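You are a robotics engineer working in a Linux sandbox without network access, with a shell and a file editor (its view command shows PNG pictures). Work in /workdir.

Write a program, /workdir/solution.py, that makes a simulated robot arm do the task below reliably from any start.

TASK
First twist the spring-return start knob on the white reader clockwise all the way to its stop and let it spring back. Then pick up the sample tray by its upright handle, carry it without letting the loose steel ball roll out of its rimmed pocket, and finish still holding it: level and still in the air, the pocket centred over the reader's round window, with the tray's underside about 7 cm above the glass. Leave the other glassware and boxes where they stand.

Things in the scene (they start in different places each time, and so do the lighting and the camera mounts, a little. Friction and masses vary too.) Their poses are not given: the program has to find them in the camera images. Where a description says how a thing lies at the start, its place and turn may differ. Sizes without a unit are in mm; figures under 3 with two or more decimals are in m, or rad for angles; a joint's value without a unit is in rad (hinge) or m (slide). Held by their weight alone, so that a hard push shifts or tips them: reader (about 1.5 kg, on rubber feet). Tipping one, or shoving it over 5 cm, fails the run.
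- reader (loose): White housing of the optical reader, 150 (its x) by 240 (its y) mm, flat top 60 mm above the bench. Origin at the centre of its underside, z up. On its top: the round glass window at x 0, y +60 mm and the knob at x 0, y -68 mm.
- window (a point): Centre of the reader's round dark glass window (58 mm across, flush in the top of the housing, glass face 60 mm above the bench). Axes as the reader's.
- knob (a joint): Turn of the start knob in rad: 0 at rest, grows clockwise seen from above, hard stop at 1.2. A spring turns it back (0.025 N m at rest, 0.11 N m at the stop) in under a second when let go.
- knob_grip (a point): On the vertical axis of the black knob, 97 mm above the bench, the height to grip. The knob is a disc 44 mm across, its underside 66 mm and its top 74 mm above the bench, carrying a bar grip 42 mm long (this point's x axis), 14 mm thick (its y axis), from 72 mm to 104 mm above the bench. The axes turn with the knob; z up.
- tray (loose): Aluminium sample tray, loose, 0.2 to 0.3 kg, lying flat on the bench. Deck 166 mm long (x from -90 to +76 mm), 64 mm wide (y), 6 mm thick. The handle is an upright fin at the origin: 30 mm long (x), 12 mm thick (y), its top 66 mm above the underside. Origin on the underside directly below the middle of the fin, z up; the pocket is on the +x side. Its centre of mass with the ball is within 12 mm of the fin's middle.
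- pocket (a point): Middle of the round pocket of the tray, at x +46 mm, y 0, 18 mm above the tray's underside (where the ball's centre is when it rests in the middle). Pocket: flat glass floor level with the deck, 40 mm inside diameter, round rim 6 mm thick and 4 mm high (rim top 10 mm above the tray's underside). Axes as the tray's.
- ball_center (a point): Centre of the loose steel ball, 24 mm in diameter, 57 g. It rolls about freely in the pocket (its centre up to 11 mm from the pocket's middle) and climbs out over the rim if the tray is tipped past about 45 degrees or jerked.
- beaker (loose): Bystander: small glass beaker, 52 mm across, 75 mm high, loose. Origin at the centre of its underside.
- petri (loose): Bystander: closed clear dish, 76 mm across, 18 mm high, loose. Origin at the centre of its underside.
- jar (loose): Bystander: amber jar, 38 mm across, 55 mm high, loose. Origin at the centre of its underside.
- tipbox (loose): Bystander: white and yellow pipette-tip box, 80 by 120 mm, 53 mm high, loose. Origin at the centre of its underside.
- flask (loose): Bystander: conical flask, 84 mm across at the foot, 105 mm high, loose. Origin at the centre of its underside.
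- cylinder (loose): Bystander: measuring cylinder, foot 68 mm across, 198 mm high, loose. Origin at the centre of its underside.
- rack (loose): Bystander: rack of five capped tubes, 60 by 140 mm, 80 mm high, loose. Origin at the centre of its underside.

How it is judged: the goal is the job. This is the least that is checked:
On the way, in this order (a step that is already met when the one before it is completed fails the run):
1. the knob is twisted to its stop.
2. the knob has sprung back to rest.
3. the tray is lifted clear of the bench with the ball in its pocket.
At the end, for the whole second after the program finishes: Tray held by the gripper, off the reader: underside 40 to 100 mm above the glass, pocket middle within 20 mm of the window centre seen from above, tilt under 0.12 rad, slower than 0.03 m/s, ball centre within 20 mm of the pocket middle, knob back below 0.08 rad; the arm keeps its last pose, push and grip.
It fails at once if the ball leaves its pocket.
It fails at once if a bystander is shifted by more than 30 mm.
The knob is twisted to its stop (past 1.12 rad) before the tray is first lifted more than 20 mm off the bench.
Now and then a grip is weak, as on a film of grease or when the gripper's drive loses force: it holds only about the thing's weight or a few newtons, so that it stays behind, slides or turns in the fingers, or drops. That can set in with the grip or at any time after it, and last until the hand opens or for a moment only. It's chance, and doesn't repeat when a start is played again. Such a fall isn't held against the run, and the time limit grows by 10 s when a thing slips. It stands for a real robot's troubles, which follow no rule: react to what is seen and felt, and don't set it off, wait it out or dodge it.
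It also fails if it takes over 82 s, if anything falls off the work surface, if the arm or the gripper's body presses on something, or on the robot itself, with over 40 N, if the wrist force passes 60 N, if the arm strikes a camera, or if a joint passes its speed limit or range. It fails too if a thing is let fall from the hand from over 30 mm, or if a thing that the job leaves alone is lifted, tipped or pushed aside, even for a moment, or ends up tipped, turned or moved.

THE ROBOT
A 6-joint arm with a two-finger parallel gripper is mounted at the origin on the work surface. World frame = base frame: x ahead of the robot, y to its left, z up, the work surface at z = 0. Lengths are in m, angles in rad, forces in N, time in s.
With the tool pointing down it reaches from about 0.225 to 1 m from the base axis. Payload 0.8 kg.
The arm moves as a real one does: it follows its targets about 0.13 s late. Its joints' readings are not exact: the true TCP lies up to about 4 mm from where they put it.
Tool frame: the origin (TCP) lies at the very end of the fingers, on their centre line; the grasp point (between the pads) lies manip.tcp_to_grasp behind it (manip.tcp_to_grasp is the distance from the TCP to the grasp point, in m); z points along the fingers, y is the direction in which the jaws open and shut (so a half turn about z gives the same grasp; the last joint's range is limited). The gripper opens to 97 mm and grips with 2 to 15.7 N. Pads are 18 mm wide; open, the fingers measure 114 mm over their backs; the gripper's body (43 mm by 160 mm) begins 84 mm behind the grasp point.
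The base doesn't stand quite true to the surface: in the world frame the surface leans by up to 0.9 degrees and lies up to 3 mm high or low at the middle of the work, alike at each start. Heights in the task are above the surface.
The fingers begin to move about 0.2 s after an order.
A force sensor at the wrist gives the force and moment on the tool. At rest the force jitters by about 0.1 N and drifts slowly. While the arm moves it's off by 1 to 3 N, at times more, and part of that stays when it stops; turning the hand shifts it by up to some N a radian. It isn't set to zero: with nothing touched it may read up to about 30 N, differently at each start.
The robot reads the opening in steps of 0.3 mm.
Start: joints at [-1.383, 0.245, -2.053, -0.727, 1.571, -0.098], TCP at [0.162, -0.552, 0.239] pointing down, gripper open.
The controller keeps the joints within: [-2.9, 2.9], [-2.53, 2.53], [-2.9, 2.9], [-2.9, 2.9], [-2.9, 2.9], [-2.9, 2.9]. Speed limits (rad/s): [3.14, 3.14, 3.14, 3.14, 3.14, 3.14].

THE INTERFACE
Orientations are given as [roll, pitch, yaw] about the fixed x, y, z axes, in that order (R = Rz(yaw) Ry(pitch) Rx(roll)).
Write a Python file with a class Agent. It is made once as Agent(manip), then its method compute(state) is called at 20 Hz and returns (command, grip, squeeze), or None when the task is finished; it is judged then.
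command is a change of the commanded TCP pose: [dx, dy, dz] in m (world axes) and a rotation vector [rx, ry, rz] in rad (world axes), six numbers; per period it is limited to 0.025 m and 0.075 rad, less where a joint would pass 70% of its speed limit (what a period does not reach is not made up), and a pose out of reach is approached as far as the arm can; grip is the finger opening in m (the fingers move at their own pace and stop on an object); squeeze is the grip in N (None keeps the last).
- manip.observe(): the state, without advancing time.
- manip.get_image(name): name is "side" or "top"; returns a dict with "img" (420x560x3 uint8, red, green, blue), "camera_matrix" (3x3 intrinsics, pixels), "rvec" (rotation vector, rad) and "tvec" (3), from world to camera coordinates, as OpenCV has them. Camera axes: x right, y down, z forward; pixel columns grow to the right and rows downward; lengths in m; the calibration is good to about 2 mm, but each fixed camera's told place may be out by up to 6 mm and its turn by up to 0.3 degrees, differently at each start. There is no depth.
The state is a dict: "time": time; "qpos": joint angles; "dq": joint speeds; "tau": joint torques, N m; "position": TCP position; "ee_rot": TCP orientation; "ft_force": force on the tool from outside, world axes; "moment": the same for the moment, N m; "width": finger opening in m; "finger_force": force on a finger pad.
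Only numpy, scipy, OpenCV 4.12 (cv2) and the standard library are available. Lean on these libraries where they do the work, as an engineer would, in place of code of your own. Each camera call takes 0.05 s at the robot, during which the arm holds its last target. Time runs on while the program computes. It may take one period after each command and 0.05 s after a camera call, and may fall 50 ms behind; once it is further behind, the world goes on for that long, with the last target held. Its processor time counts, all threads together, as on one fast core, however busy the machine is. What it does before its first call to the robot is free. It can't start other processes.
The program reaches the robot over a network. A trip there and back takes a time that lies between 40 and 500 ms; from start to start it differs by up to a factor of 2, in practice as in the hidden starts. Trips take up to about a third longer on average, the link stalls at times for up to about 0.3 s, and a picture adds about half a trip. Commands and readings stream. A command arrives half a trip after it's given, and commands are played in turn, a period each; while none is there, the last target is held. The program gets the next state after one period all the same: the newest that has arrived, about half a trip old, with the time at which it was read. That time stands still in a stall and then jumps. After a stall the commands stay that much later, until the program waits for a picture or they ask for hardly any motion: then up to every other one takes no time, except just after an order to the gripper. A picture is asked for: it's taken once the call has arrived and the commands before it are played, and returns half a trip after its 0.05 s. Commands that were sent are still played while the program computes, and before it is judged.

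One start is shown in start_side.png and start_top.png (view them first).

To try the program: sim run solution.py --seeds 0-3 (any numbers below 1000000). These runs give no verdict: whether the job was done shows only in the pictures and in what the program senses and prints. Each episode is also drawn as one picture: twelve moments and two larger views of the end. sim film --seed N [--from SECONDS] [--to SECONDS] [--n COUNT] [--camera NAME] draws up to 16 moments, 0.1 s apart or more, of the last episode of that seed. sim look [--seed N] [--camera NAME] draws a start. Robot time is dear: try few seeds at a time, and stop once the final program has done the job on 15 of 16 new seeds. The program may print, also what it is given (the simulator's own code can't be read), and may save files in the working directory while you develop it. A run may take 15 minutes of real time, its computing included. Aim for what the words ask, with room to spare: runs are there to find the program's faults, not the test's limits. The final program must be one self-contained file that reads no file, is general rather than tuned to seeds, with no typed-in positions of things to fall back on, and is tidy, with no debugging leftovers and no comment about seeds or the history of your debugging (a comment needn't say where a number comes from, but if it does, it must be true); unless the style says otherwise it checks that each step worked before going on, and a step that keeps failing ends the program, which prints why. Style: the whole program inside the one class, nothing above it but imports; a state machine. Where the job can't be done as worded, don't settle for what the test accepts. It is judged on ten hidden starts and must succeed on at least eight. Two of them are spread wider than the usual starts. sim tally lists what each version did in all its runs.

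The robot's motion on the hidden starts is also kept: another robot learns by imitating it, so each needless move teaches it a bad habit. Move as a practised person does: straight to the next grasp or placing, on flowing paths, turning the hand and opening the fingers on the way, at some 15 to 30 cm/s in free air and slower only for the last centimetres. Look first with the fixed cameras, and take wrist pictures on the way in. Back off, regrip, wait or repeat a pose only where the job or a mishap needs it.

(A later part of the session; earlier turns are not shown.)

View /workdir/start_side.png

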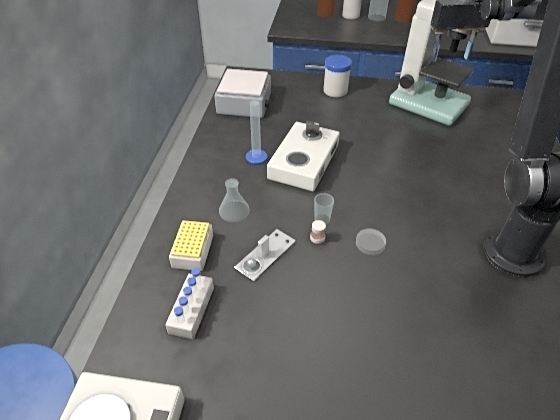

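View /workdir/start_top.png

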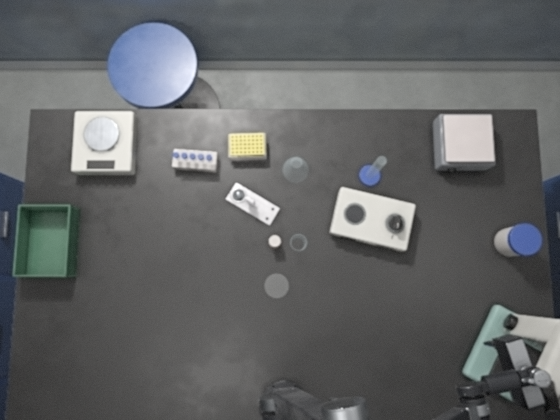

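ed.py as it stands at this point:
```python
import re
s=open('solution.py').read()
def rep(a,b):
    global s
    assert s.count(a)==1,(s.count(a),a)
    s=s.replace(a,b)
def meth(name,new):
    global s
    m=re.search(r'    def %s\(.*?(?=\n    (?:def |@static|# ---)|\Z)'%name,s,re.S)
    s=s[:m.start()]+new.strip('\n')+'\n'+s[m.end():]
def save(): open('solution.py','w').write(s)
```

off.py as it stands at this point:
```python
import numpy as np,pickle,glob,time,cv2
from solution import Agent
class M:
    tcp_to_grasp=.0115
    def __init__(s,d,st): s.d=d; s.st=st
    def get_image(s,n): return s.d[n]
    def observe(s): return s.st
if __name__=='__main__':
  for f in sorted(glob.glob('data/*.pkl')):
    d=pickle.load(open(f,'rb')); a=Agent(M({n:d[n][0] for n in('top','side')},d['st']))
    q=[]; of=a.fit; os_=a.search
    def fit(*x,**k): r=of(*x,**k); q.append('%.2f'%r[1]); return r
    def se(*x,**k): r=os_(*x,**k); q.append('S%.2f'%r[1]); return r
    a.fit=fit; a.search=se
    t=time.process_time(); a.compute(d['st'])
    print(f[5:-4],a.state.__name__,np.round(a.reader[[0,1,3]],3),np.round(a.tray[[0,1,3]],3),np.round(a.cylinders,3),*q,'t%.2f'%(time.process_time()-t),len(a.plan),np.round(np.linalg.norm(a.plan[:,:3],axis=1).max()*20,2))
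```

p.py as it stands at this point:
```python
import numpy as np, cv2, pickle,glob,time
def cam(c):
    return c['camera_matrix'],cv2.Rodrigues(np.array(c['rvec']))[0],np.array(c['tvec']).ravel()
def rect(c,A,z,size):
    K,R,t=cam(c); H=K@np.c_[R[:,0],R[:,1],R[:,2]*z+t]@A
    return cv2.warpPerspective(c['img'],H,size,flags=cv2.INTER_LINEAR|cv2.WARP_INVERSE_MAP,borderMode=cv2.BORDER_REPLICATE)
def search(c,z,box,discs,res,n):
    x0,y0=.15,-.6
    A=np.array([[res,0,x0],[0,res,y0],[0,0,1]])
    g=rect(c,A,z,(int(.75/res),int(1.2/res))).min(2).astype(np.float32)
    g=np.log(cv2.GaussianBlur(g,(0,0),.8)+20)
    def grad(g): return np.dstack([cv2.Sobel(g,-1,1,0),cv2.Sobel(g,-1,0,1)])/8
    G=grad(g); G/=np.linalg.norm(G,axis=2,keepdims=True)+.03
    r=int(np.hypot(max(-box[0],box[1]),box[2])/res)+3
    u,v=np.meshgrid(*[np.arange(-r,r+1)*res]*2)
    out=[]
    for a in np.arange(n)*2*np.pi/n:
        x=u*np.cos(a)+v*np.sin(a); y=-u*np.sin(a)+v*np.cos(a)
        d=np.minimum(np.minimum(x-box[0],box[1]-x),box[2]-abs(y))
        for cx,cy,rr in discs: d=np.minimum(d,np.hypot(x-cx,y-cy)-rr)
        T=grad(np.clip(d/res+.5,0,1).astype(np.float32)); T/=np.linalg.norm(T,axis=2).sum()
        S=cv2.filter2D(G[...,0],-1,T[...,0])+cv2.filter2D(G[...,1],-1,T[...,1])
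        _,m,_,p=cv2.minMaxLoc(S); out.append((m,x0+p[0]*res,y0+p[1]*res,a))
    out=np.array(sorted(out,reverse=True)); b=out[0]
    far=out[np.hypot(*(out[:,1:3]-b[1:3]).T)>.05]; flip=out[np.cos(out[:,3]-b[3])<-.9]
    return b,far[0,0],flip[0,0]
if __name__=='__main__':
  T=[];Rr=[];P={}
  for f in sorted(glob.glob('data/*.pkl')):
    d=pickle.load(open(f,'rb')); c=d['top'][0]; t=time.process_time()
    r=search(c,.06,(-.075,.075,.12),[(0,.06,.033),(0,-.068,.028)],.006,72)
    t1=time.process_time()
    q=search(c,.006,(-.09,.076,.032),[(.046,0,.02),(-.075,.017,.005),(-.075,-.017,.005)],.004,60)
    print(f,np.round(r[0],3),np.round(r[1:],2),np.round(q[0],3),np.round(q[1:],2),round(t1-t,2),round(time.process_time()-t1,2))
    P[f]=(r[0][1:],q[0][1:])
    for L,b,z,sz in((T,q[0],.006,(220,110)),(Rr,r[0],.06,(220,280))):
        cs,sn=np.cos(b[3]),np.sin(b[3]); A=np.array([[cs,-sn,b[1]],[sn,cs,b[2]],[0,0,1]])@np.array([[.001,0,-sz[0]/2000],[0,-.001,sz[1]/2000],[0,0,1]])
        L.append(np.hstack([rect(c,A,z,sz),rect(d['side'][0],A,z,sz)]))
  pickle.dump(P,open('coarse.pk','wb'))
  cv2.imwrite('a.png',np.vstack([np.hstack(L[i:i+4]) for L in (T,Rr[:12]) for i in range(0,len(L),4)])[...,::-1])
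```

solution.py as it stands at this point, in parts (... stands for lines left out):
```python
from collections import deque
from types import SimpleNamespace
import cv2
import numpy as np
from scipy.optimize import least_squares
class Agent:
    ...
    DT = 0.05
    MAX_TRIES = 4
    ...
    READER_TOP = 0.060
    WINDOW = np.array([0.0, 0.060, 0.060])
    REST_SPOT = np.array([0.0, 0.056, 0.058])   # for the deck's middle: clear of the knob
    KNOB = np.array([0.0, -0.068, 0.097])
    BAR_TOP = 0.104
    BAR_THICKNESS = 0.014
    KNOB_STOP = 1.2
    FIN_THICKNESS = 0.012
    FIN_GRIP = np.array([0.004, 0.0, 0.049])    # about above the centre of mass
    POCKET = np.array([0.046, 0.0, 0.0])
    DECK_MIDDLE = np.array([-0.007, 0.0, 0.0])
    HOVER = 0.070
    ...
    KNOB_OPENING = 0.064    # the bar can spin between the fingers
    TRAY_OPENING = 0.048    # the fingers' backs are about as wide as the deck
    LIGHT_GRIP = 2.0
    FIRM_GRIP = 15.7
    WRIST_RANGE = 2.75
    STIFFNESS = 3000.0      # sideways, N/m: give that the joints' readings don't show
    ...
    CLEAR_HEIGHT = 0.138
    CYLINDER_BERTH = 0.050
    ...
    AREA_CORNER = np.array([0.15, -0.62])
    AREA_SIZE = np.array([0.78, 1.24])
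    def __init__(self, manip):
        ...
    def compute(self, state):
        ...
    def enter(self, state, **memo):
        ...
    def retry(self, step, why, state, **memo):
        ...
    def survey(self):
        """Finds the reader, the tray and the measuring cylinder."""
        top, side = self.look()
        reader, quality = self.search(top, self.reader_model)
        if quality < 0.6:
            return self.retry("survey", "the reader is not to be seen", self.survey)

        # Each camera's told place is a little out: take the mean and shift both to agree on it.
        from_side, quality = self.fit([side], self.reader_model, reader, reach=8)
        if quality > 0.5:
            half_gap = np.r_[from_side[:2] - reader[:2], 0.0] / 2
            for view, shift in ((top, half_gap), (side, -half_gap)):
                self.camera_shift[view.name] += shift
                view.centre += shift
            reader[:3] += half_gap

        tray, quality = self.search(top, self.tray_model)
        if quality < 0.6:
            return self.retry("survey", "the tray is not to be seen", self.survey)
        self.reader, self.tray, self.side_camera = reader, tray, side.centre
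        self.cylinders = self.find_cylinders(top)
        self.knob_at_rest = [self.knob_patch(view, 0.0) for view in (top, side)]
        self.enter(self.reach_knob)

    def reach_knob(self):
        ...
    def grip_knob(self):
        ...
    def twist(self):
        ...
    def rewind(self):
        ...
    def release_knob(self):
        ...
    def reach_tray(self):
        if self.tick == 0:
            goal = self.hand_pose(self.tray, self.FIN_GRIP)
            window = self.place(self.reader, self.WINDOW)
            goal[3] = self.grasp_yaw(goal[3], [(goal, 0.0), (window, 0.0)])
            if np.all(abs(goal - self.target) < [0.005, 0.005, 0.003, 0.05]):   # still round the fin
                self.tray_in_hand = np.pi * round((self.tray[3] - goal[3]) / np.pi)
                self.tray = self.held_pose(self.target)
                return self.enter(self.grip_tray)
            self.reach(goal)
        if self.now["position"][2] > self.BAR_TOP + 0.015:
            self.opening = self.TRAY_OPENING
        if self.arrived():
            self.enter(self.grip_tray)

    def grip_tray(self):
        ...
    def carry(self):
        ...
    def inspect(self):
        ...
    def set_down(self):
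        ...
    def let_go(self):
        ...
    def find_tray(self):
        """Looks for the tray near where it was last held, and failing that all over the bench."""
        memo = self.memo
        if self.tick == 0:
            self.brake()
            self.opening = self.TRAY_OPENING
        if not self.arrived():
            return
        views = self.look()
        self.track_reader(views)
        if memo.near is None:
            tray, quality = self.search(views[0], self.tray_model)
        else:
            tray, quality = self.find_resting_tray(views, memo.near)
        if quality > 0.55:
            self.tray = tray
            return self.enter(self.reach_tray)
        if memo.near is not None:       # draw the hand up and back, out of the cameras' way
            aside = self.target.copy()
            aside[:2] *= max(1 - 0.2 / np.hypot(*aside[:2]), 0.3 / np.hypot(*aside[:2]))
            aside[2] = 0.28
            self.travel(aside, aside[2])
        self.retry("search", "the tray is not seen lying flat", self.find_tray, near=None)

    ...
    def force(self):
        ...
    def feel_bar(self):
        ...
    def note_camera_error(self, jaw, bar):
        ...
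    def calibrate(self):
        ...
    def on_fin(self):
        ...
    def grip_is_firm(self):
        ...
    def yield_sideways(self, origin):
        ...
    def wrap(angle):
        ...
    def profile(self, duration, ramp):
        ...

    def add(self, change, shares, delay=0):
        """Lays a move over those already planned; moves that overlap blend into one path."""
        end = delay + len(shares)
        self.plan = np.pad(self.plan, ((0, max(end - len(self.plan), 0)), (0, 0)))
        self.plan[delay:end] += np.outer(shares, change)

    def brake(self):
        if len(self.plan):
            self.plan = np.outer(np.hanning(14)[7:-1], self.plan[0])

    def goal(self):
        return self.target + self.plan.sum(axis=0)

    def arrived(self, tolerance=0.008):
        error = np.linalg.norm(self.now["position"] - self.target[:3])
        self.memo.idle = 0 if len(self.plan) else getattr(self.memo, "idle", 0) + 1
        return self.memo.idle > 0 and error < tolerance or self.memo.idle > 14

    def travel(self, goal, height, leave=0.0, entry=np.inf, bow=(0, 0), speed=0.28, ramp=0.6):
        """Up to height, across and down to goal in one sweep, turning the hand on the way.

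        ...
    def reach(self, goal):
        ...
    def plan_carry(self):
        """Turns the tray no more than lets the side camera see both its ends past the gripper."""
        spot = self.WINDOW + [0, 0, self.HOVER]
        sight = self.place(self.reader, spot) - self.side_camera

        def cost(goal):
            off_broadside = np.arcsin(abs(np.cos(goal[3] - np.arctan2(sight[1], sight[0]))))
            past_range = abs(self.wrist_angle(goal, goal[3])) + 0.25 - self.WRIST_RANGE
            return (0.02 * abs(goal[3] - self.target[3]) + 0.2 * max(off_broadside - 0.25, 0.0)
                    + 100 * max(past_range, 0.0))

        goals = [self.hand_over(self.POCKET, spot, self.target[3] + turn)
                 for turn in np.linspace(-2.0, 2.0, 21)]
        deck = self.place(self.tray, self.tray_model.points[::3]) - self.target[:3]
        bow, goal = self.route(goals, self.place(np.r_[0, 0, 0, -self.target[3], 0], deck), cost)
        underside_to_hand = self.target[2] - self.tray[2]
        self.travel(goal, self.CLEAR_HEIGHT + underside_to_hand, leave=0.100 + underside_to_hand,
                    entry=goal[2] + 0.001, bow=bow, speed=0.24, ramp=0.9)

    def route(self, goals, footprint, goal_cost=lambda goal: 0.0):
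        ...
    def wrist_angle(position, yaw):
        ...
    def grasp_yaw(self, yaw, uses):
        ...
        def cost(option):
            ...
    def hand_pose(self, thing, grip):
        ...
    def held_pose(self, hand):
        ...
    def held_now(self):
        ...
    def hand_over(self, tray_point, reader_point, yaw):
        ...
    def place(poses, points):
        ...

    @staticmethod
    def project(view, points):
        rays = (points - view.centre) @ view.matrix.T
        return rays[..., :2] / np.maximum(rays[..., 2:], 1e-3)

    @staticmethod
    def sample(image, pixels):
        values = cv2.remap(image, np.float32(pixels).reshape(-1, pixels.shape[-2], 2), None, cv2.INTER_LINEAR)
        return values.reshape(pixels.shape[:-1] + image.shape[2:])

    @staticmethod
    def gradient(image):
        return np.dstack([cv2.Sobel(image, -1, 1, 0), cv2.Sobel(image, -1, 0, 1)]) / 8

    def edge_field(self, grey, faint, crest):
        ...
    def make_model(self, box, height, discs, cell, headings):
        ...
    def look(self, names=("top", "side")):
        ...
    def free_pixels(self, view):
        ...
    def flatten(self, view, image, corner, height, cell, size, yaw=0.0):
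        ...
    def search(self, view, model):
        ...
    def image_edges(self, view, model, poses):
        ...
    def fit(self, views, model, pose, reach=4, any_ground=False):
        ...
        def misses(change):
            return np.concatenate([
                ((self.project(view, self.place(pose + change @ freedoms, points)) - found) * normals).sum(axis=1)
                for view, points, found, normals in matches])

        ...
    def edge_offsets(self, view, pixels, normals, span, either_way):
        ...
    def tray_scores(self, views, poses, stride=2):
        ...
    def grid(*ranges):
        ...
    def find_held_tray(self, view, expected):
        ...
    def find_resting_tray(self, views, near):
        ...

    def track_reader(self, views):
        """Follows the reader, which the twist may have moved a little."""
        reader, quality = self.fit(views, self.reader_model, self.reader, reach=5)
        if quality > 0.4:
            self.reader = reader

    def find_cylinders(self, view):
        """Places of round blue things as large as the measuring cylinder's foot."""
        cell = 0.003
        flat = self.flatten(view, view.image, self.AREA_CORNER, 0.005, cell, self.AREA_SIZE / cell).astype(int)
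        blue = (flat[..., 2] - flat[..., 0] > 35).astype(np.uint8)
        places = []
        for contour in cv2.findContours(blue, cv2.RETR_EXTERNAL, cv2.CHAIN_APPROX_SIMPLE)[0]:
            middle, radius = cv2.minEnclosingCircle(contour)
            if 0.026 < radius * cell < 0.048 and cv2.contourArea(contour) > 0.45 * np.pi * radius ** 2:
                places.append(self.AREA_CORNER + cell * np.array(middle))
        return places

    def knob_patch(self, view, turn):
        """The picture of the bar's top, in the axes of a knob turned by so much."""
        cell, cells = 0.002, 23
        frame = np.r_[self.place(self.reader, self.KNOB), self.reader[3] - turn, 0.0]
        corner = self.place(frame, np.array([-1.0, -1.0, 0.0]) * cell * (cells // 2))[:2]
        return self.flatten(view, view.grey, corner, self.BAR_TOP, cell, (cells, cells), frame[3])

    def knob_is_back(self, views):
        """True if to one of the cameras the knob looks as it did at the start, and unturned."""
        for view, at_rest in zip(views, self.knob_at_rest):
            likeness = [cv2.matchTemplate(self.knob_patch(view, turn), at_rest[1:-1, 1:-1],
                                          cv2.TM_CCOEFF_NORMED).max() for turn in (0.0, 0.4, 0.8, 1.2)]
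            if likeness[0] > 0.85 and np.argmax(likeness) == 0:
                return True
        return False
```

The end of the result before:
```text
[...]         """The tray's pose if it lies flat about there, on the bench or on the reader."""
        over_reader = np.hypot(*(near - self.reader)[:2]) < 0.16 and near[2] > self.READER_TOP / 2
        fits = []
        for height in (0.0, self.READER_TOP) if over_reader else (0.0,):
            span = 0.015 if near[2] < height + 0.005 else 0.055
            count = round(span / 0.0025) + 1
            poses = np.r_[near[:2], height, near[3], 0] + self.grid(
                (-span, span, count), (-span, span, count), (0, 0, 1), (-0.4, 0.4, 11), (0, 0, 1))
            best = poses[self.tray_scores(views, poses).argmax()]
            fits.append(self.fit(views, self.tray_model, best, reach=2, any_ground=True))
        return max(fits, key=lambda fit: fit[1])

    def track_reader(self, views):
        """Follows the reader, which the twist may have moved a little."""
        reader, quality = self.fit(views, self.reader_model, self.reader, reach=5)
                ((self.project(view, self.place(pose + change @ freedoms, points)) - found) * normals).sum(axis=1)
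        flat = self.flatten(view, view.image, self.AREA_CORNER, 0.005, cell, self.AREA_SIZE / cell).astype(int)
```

```bash
cd /workdir; python3 - <<'E'
from ed import *
rep('''            return np.concatenate([
                ((self.project(view, self.place(pose + change @ freedoms, points)) - found) * normals).sum(axis=1)
                for view, points, found, normals in matches])
''','''            moved = pose + change @ freedoms
            return np.concatenate([((self.project(view, self.place(moved, points)) - at) * normals).sum(axis=1)
                                   for view, points, at, normals in matches])
''')
rep("self.AREA_SIZE / cell).astype(int)\n        blue = (flat[..., 2] - flat[..., 0] > 35)","self.AREA_SIZE / cell)\n        blue = (flat[..., 2].astype(int) - flat[..., 0] > 35)")
rep("    def arrived(self, tolerance=0.008):\n",'    def arrived(self, tolerance=0.008):\n        """True once the plan is played out and the arm has followed it, or has had the time to."""\n')
rep("    def brake(self):\n",'    def brake(self):\n        """Replaces the plan by a smooth stop."""\n')
rep("    def sample(image, pixels):\n",'    def sample(image, pixels):\n        """The image\'s values at an array of pixel positions; zero outside it."""\n')
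rep("underside_to_hand = self.target[2] - self.tray[2]\n        self.travel(goal, self.CLEAR_HEIGHT + underside_to_hand, leave=0.100 + underside_to_hand,","hang = self.target[2] - self.tray[2]\n        self.travel(goal, self.CLEAR_HEIGHT + hang, leave=0.100 + hang,")
rep('''        """Turns the tray no more than lets the side camera see both its ends past the gripper."""''','''        """Plans the carry, turning the tray just so far that the side camera sees both its ends."""''')
rep('''            aside = self.target.copy()
            aside[:2] *= max(1 - 0.2 / np.hypot(*aside[:2]), 0.3 / np.hypot(*aside[:2]))
            aside[2] = 0.28
            self.travel(aside, aside[2])
''','''            radius = np.hypot(*self.target[:2])
            aside = np.r_[self.target[:2] * max(radius - 0.2, 0.28) / radius, 0.28, self.target[3]]
            self.travel(aside, aside[2], leave=self.BAR_TOP + 0.012)
''')
save()
E
cat > t7.py <<'E'
from off import *
rng=np.random.default_rng(0); bad=0
fs=sorted(glob.glob('data/*.pkl'))
for f in fs:
    d=pickle.load(open(f,'rb')); base=None
    for gain,gam,sig in ((1,1,0),(.45,1,3),(1.35,.7,2)):
        c={n:dict(d[n][0],img=np.clip(255*gain*(d[n][0]['img']/255)**gam+rng.normal(0,sig,(420,560,3)),0,255).astype(np.uint8)) for n in('top','side')}
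        a=Agent(M(c,d['st'])); a.compute(d['st'])
        if a.state is None: print(f,gain,'gave up'); continue
        r=np.r_[a.reader,a.tray]
        if base is None: base=r; a0=a
        elif abs(r-base)[[0,1,5,6]].max()>.003 or abs(a.wrap(r-base)).max()>.04 or len(a.cylinders)!=1: print(f,gain,np.round(r-base,3),len(a.cylinders))
    a=a0; a.target=a.hand_pose(a.tray,a.FIN_GRIP); a.target[3]=a.grasp_yaw(a.target[3],[(a.target,0)]); a.tray_in_hand=a.tray[3]-a.target[3]
    out=[]
    for cyl in (a.cylinders,[(a.target[:2]+a.place(a.reader,a.WINDOW)[:2])/2+[.07,0]]):
        a.cylinders=cyl; a.plan=a.plan[:0]; t=time.process_time(); a.plan_carry(); t=time.process_time()-t
        P=a.target+np.cumsum(a.plan,0); pts=np.array([a.place(a.held_pose(p),a.tray_model.points) for p in P])
        out+=['gap %.3f turn %.1f T %.1f v %.2f acc %.2f cpu %.3f |'%(np.linalg.norm(pts[...,:2]-cyl[0],axis=-1).min(),a.plan[:,3].sum(),len(P)/20,np.linalg.norm(a.plan[:,:3],axis=1).max()*20,np.linalg.norm(np.diff(a.plan[:,:2],axis=0),axis=1).max()*400,t)]
    print(f[5:-4],*out)
E
python3 t7.py
(cat solution.py wrap.py fault.py; echo "WHEN=('carry',0);HIDE=1;DROP=1;DUR=10
Agent.find_resting_tray=lambda s,v,e:(e,0.)") > f1.py; sim run f1.py --seeds 3 | grep -v -e 'knob \[' -e printed
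```

```text
data/c00.pkl 0.45 [ 0.    -0.     0.     0.001  0.     0.     0.     0.     0.001  0.   ] 0
c00 gap 0.249 turn -0.2 T 3.5 v 0.23 acc 0.48 cpu 0.003 | gap 0.096 turn -0.2 T 3.5 v 0.29 acc 0.69 cpu 0.009 |
data/c01.pkl 0.45 [-0.     0.     0.     0.001  0.     0.     0.     0.    -0.001  0.   ] 0
c01 gap 0.262 turn -0.4 T 2.4 v 0.22 acc 0.47 cpu 0.003 | gap 0.053 turn -0.4 T 2.4 v 0.22 acc 0.52 cpu 0.005 |
data/c02.pkl 0.45 [ 0.     0.     0.    -0.001  0.    -0.     0.     0.    -0.001  0.   ] 0
0.0 s: the tray is not to be seen; trying again.
0.0 s: the tray is not to be seen; trying again.
0.0 s: the tray is not to be seen; trying again.
Giving up on the survey: the tray is not to be seen.
data/c02.pkl 1.35 gave up
c02 gap 0.346 turn -0.8 T 2.6 v 0.23 acc 0.47 cpu 0.003 | gap 0.064 turn -0.8 T 2.6 v 0.23 acc 0.51 cpu 0.005 |
data/c03.pkl 0.45 [-0.    -0.     0.     0.     0.    -0.    -0.     0.    -0.001  0.   ] 0
0.0 s: the tray is not to be seen; trying again.
0.0 s: the tray is not to be seen; trying again.
0.0 s: the tray is not to be seen; trying again.
Giving up on the survey: the tray is not to be seen.
data/c03.pkl 1.35 gave up
c03 gap 0.279 turn -2.0 T 3.2 v 0.23 acc 0.49 cpu 0.004 | gap 0.067 turn -2.0 T 3.2 v 0.24 acc 0.51 cpu 0.005 |
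0.0 s: the tray is not to be seen; trying again.
0.0 s: the tray is not to be seen; trying again.
0.0 s: the tray is not to be seen; trying again.
Giving up on the survey: the tray is not to be seen.
data/d0306.pkl 1.35 gave up
d0306 gap 0.097 turn 0.0 T 3.0 v 0.23 acc 0.48 cpu 0.003 | gap 0.057 turn 0.0 T 3.0 v 0.24 acc 0.51 cpu 0.005 |
data/d0941.pkl 0.45 [ 0.     0.     0.     0.001  0.    -0.     0.     0.     0.001  0.   ] 0
0.0 s: the reader is not to be seen; trying again.
0.0 s: the reader is not to be seen; trying again.
0.0 s: the reader is not to be seen; trying again.
Giving up on the survey: the reader is not to be seen.
data/d0941.pkl 1.35 gave up
d0941 gap 0.239 turn -2.0 T 3.0 v 0.17 acc 0.28 cpu 0.003 | gap 0.062 turn -0.4 T 2.4 v 0.26 acc 0.69 cpu 0.006 |
data/d1207.pkl 0.45 [-0.     0.     0.     0.     0.    -0.    -0.     0.     0.001  0.   ] 0
0.0 s: the tray is not to be seen; trying again.
0.0 s: the tray is not to be seen; trying again.
0.0 s: the tray is not to be seen; trying again.
Giving up on the survey: the tray is not to be seen.
data/d1207.pkl 1.35 gave up
d1207 gap 0.182 turn -1.8 T 3.0 v 0.20 acc 0.42 cpu 0.003 | gap 0.052 turn -1.8 T 3.0 v 0.23 acc 0.54 cpu 0.005 |
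data/d3114.pkl 0.45 [0.    0.    0.    0.001 0.    0.    0.    0.    0.    0.   ] 0
d3114 gap 0.214 turn -1.2 T 2.8 v 0.24 acc 0.49 cpu 0.002 | gap 0.059 turn -1.2 T 2.8 v 0.24 acc 0.53 cpu 0.004 |
0.0 s: the tray is not to be seen; trying again.
0.0 s: the tray is not to be seen; trying again.
0.0 s: the tray is not to be seen; trying again.
Giving up on the survey: the tray is not to be seen.
data/d3594.pkl 1.35 gave up
d3594 gap 0.135 turn 0.0 T 3.9 v 0.24 acc 0.49 cpu 0.003 | gap 0.091 turn 0.0 T 3.9 v 0.28 acc 0.65 cpu 0.008 |
d3990 gap 0.078 turn 0.6 T 3.9 v 0.24 acc 0.50 cpu 0.003 | gap 0.049 turn 0.2 T 3.8 v 0.25 acc 0.55 cpu 0.008 |
data/d4626.pkl 0.45 [-0.    -0.     0.    -0.001  0.    -0.    -0.     0.    -0.     0.   ] 0
d4626 gap 0.101 turn -1.0 T 4.2 v 0.24 acc 0.49 cpu 0.002 | gap 0.061 turn -1.0 T 4.2 v 0.25 acc 0.54 cpu 0.007 |
data/d4882.pkl 0.45 [ 0.    -0.     0.    -0.     0.     0.    -0.     0.     0.001  0.   ] 0
data/d4882.pkl 1.35 [-0.000e+00 -5.000e-03  0.000e+00 -3.142e+00  0.000e+00 -2.000e-03
 -7.000e-03  0.000e+00 -4.000e-03  0.000e+00] 1
d4882 gap 0.180 turn -0.2 T 4.1 v 0.24 acc 0.50 cpu 0.003 | gap 0.056 turn -0.2 T 4.1 v 0.25 acc 0.54 cpu 0.006 |
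data/d5130.pkl 0.45 [ 0.  0.  0. -0.  0. -0.  0.  0.  0.  0.] 0
d5130 gap 0.175 turn -2.0 T 3.1 v 0.23 acc 0.49 cpu 0.002 | gap 0.070 turn -2.0 T 3.1 v 0.25 acc 0.58 cpu 0.006 |
data/d6200.pkl 0.45 [-0.     0.     0.    -0.001  0.     0.     0.     0.    -0.001  0.   ] 0
0.0 s: the reader is not to be seen; trying again.
0.0 s: the reader is not to be seen; trying again.
0.0 s: the reader is not to be seen; trying again.
Giving up on the survey: the reader is not to be seen.
data/d6200.pkl 1.35 gave up
d6200 gap 0.162 turn -1.4 T 3.4 v 0.23 acc 0.49 cpu 0.003 | gap 0.056 turn -1.4 T 3.4 v 0.24 acc 0.51 cpu 0.005 |
data/d6968.pkl 0.45 [-0.  0.  0. -0.  0. -0. -0.  0. -0.  0.] 0
0.0 s: the tray is not to be seen; trying again.
0.0 s: the tray is not to be seen; trying again.
0.0 s: the tray is not to be seen; trying again.
Giving up on the survey: the tray is not to be seen.
data/d6968.pkl 1.35 gave up
d6968 gap 0.144 turn 0.0 T 3.3 v 0.24 acc 0.49 cpu 0.003 | gap 0.093 turn 0.0 T 3.3 v 0.30 acc 0.71 cpu 0.008 |
data/d7288.pkl 0.45 [-0.    -0.     0.    -0.001  0.    -0.    -0.     0.     0.     0.   ] 0
d7288 gap 0.054 turn -1.0 T 3.1 v 0.23 acc 0.49 cpu 0.005 | gap 0.081 turn -1.2 T 3.2 v 0.30 acc 0.72 cpu 0.007 |
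data/d7448.pkl 0.45 [ 0.     0.     0.    -0.     0.    -0.    -0.     0.    -0.002  0.   ] 0
0.0 s: the tray is not to be seen; trying again.
0.0 s: the tray is not to be seen; trying again.
0.0 s: the tray is not to be seen; trying again.
Giving up on the survey: the tray is not to be seen.
data/d7448.pkl 1.35 gave up
d7448 gap 0.218 turn 1.0 T 4.0 v 0.24 acc 0.49 cpu 0.003 | gap 0.069 turn -1.8 T 4.0 v 0.24 acc 0.50 cpu 0.005 |
data/d7450.pkl 0.45 [ 0. -0.  0.  0.  0.  0. -0.  0. -0.  0.] 0
d7450 gap 0.346 turn -0.6 T 3.0 v 0.23 acc 0.48 cpu 0.003 | gap 0.086 turn -0.6 T 3.0 v 0.25 acc 0.58 cpu 0.006 |
d7523 gap 0.191 turn 0.4 T 2.8 v 0.23 acc 0.47 cpu 0.003 | gap 0.053 turn 0.4 T 2.8 v 0.23 acc 0.51 cpu 0.005 |
d9424 gap 0.262 turn -0.6 T 3.9 v 0.23 acc 0.49 cpu 0.003 | gap 0.055 turn -0.6 T 3.9 v 0.24 acc 0.50 cpu 0.005 |
seed 3: ran (20.55 s, 1.37 s of it while the program computed)
  peaks (forces smoothed over 0.04 s; joint_speed as a share of its limit): {'wrist_N': 4.93, 'joint_speed': 0.51}
      calib [0.6 4.9] [4.9 2.4]
      FAULT 11.1917
    12.1 s: the tray has left the fingers; trying again.
    12.5 s: the tray is not seen lying flat; trying again.
      held [ 0.1  0.  -2.3  0.  16.9]
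    Done: pocket 1 mm off the window, underside 68 mm above it, tilt 0.02 rad.
    6681 reach_knob 0.0 | grip_knob 4.8 | twist 5.7 | release_knob 7.4 | reach_tray 7.7 | grip_tray 10.6 | carry 11.2 | find_tray 12.1 | reach_tray 13.0 | grip_tray 15.0 | carry 15.6 | end 19.0
seed 3 drawn, picture: /workdir/pics/film_44_3.png
1 run
```

```bash
cd /workdir; python3 - <<'E'
from ed import *
rep("blue = (flat[..., 2].astype(int) - flat[..., 0] > 35)","blue = (0.8 * flat[..., 2] - flat[..., 0] > 5)")
rep("[(goal, 0.0), (window, 0.0)]","[(goal, 0.0), (window, self.turn_to_show(goal[3]))]")
meth('plan_carry','''
    def turn_to_show(self, yaw):
        """The least turn after which the side camera sees both ends of the tray past the gripper."""
        sight = self.place(self.reader, self.WINDOW) - self.side_camera
        to_broadside = self.wrap(2 * (np.arctan2(sight[1], sight[0]) - yaw) + np.pi) / 2
        return to_broadside - np.clip(to_broadside, -0.25, 0.25)

    def plan_carry(self):
        """Up, across and turning on the way, as far as the wrist and the cylinder allow."""
        def cost(goal):
            past_range = abs(self.wrist_angle(goal, goal[3])) + 0.12 - self.WRIST_RANGE
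            return (0.02 * abs(goal[3] - self.target[3]) + 0.2 * abs(self.turn_to_show(goal[3]))
                    + 100 * max(past_range, 0.0))

        spot = self.WINDOW + [0, 0, self.HOVER]
        turns = self.turn_to_show(self.target[3]) + np.linspace(-1.6, 1.6, 17)
        goals = [self.hand_over(self.POCKET, spot, self.target[3] + turn) for turn in turns]
        deck = self.place(self.tray, self.tray_model.points[::3]) - self.target[:3]
        bow, goal = self.route(goals, self.place(np.r_[0, 0, 0, -self.target[3], 0], deck), cost)
        hang = self.target[2] - self.tray[2]
        self.travel(goal, self.CLEAR_HEIGHT + hang, leave=0.100 + hang,
                    entry=goal[2] + 0.001, bow=bow, speed=0.24, ramp=0.9)
''')
save()
E
cat > t8.py <<'E'
from off import *
rng=np.random.default_rng(0); ims=[]
for f in sorted(glob.glob('data/*.pkl')):
    d=pickle.load(open(f,'rb')); s=f[5:-4]
    for gain,gam,sig in ((1,1,0),(.45,1,3),(1.15,.9,2),(1.35,.7,2)):
        c={n:dict(d[n][0],img=np.clip(255*gain*(d[n][0]['img']/255)**gam+rng.normal(0,sig,(420,560,3)),0,255).astype(np.uint8)) for n in('top','side')}
        a=Agent(M(c,d['st'])); a.now=d['st']; a.target=np.r_[a.now['position'],-1.28]; v=a.look()[0]
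        r=[a.search(v,m) for m in (a.reader_model,a.tray_model)]
        if gain==1: b=r
        s+=' | '+' '.join('%.2f%s'%(x[1],' ' if abs(x[0]-y[0])[:2].max()<.004 and abs(a.wrap(x[0][3]-y[0][3]))<.05 else 'X') for x,y in zip(r,b))+' c%d'%len(a.find_cylinders(v))
    print(s); ims.append(c['top']['img'][90:370,90:490])
cv2.imwrite('a.png',np.vstack([np.hstack(ims[2:6]),np.hstack(ims[12:16])])[...,::-1])
E
python3 t8.py
```

View /workdir/a.png

```text
c00 | 0.91  0.89  c1 | 0.90  0.88  c1 | 0.88  0.88  c1 | 0.66  0.85  c1
c01 | 0.91  0.87  c1 | 0.91  0.87  c1 | 0.85  0.87  c1 | 0.69  0.67  c1
c02 | 0.92  0.90  c1 | 0.91  0.89  c1 | 0.86  0.88  c1 | 0.64  0.58  c1
c03 | 0.92  0.85  c1 | 0.90  0.84  c1 | 0.91  0.69  c1 | 0.66  0.52  c1
d0306 | 0.92  0.87  c1 | 0.92  0.86  c1 | 0.86  0.81  c1 | 0.71X 0.55  c0
d0941 | 0.90  0.88  c1 | 0.89  0.87  c1 | 0.82  0.86  c1 | 0.60  0.60  c0
d1207 | 0.92  0.90  c1 | 0.91  0.90  c1 | 0.91  0.90  c1 | 0.68  0.59  c0
d3114 | 0.92  0.90  c1 | 0.91  0.89  c1 | 0.92  0.89  c1 | 0.67  0.61  c1
d3594 | 0.86  0.89  c1 | 0.85  0.88  c1 | 0.86  0.78  c1 | 0.71X 0.48  c1
d3990 | 0.93  0.88  c1 | 0.92  0.87  c1 | 0.91  0.88  c1 | 0.60  0.82  c1
d4626 | 0.92  0.88  c1 | 0.89  0.88  c1 | 0.84  0.88  c1 | 0.67  0.80  c1
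d4882 | 0.89  0.90  c1 | 0.88  0.89  c1 | 0.78  0.89  c1 | 0.63X 0.65  c1
d5130 | 0.92  0.87  c1 | 0.91  0.86  c1 | 0.91  0.86  c1 | 0.67  0.80  c1
d6200 | 0.89  0.89  c1 | 0.89  0.88  c1 | 0.89  0.88  c0 | 0.55  0.68  c0
d6968 | 0.93  0.89  c1 | 0.92  0.88  c1 | 0.92  0.86  c1 | 0.69  0.57  c0
d7288 | 0.90  0.88  c1 | 0.88  0.87  c1 | 0.87  0.88  c1 | 0.64  0.71  c1
d7448 | 0.91  0.88  c1 | 0.91  0.87  c1 | 0.91  0.67  c1 | 0.89  0.48  c0
d7450 | 0.89  0.89  c1 | 0.89  0.88  c1 | 0.89  0.89  c1 | 0.63  0.67  c1
d7523 | 0.93  0.90  c1 | 0.91  0.90  c1 | 0.92  0.90  c1 | 0.70  0.71  c1
d9424 | 0.92  0.89  c1 | 0.92  0.88  c1 | 0.92  0.88  c1 | 0.71  0.75  c0
```

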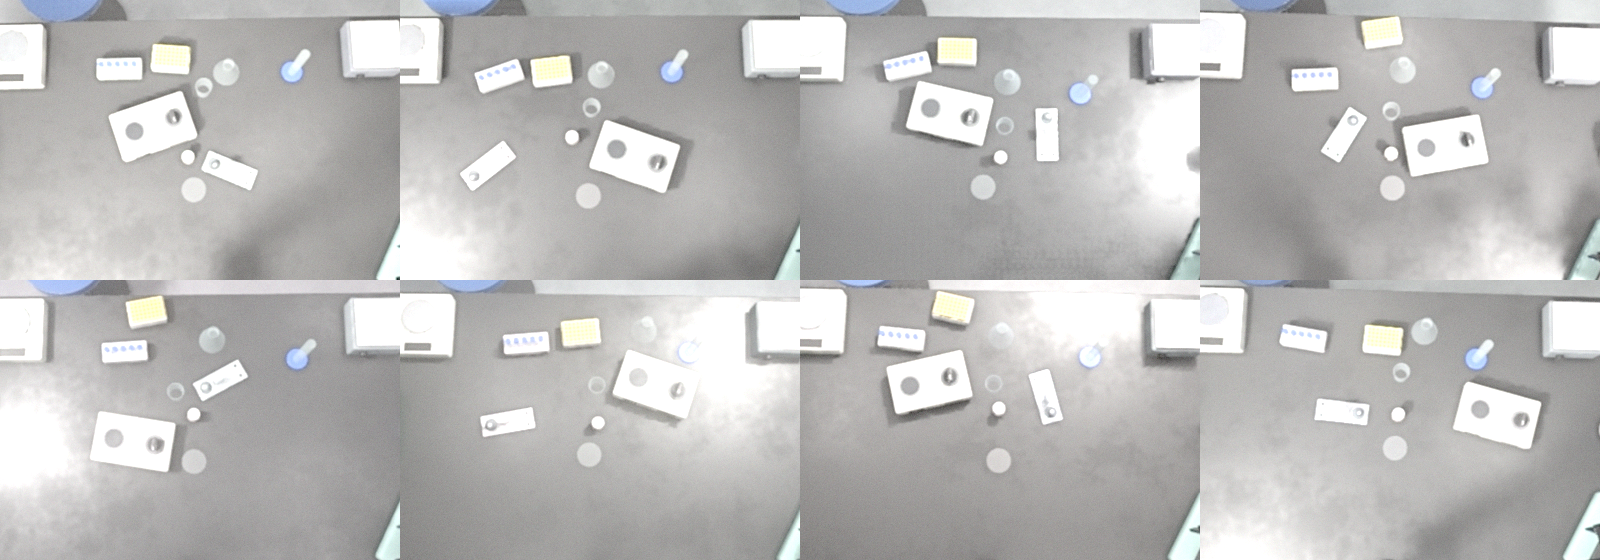

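```bash
cd /workdir; python3 - <<'E'
from ed import *
meth('find_cylinders','''
    def find_cylinders(self, view):
        """Places of blue patches as large as the measuring cylinder's foot."""
        cell = 0.004
        flat = self.flatten(view, view.image, self.AREA_CORNER, 0.005, cell, self.AREA_SIZE / cell)
        red, _, blue = cv2.split(flat.astype(np.float32))
        blueness = np.clip(((blue - red) / (blue + 10) - 0.08) / 0.12, 0, 1)
        foot = cv2.getStructuringElement(cv2.MORPH_ELLIPSE, (round(0.068 / cell),) * 2)
        filled = cv2.filter2D(blueness, -1, foot / foot.sum()) > 0.5
        middles = cv2.connectedComponentsWithStats(filled.astype(np.uint8))[3][1:]
        return list(self.AREA_CORNER + cell * middles)

    def right_way_round(self, views, reader):
        """The reader looks much the same from either end, but its window is plain and its knob is not."""
        def pattern(pose):
            corner = self.place(pose, self.KNOB)[:2] - 0.011
            return sum(self.flatten(view, view.grey, corner, self.READER_TOP, 0.002, (12, 12)).std()
                       for view in views)

        turned = reader + [0, 0, 0, np.pi, 0]
        return self.fit(views[:1], self.reader_model, turned)[0] if pattern(turned) > 2 * pattern(reader) else reader
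''')
rep('''        return self.fit(views[:1], self.reader_model, turned)[0] if pattern(turned) > 2 * pattern(reader) else reader
''','''        if pattern(turned) > 2 * pattern(reader):
            return self.fit(views[:1], self.reader_model, turned)[0]
        return reader
''')
rep('''        if quality < 0.6:
            return self.retry("survey", "the reader is not to be seen", self.survey)
''','''        if quality < 0.5:
            return self.retry("survey", "the reader is not to be seen", self.survey)
        reader = self.right_way_round([top, side], reader)
''')
rep("if quality < 0.6:","if quality < 0.5:")
save()
E
sed -i "s/v=a.look()\[0\]/vs=a.look(); v=vs[0]/; s/^        if gain==1: b=r/        r[0]=(a.right_way_round(vs,r[0][0]),r[0][1]); fl=a.right_way_round(vs,r[0][0]+[0,0,0,np.pi,0]); s+='' if np.cos(fl[3]-r[0][0][3])>0 else ' noflip'\n        if gain==1: b=r; s+=str(np.round(a.find_cylinders(v),3))/" t8.py; python3 t8.py
```

```text
c00[[ 0.764 -0.339]] | 0.91  0.89  c1 | 0.90  0.88  c1 | 0.88  0.88  c1 | 0.66  0.85  c1
c01[[ 0.699 -0.308]] | 0.91  0.87  c1 | 0.91  0.87  c1 | 0.85  0.87  c1 | 0.69  0.67  c1
c02[[ 0.749 -0.316]] | 0.92  0.90  c1 | 0.91  0.89  c1 | 0.86  0.88  c1 | 0.64  0.58  c1
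c03[[ 0.757 -0.258]] | 0.92  0.85  c1 | 0.90  0.84  c1 | 0.91  0.69  c1 | 0.66  0.52  c1
d0306[[ 0.687 -0.28 ]] | 0.92  0.87  c1 | 0.92  0.86  c1 | 0.86  0.81  c1 | 0.71  0.55  c1
d0941[[ 0.711 -0.301]] | 0.90  0.88  c1 | 0.89  0.87  c1 | 0.82  0.86  c1 | 0.60  0.60  c1
d1207[[ 0.754 -0.264]] | 0.92  0.90  c1 | 0.91  0.90  c1 | 0.91  0.90  c1 | 0.68  0.59  c1
d3114 noflip[[ 0.691 -0.286]] | 0.92  0.90  c1 noflip | 0.91  0.89  c1 noflip | 0.92  0.89  c1 noflip | 0.67  0.61  c1
d3594[[ 0.721 -0.342]] | 0.86  0.89  c1 | 0.85  0.88  c1 | 0.86  0.78  c1 | 0.71  0.48  c1
d3990[[ 0.746 -0.33 ]] | 0.93  0.88  c1 | 0.92  0.87  c1 | 0.91  0.88  c1 | 0.60  0.82  c1
d4626[[ 0.713 -0.282]] | 0.92  0.88  c1 | 0.89  0.88  c1 | 0.84  0.88  c1 | 0.67  0.80  c1
d4882[[ 0.703 -0.259]
 [ 0.921  0.287]] | 0.89  0.90  c2 | 0.88  0.89  c2 | 0.78  0.89  c1 | 0.63  0.65  c1
d5130 noflip[[ 0.734 -0.327]] | 0.92  0.87  c1 noflip | 0.91  0.86  c1 noflip | 0.91  0.86  c1 | 0.67  0.80  c1
d6200[[ 0.748 -0.286]] | 0.89  0.89  c1 | 0.89  0.88  c1 | 0.89  0.88  c1 | 0.55  0.68  c0
d6968[[ 0.726 -0.311]] | 0.93  0.89  c1 | 0.92  0.88  c1 | 0.92  0.86  c1 | 0.69  0.57  c0
d7288[[ 0.72 -0.27]] | 0.90  0.88  c1 | 0.88  0.87  c1 | 0.87  0.88  c1 | 0.64  0.71  c1
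d7448[[ 0.706 -0.325]] | 0.91  0.88  c1 | 0.91  0.87  c1 | 0.91  0.67  c1 | 0.89  0.48  c1
d7450[[ 0.739 -0.319]] | 0.89  0.89  c1 | 0.89  0.88  c1 | 0.89  0.89  c1 | 0.63  0.67  c1
d7523[[ 0.712 -0.318]] | 0.93  0.90  c1 | 0.91  0.90  c1 | 0.92  0.90  c1 | 0.70  0.71  c1
d9424[[ 0.71  -0.316]] | 0.92  0.89  c1 | 0.92  0.88  c1 | 0.92  0.88  c1 | 0.71  0.75  c0
```

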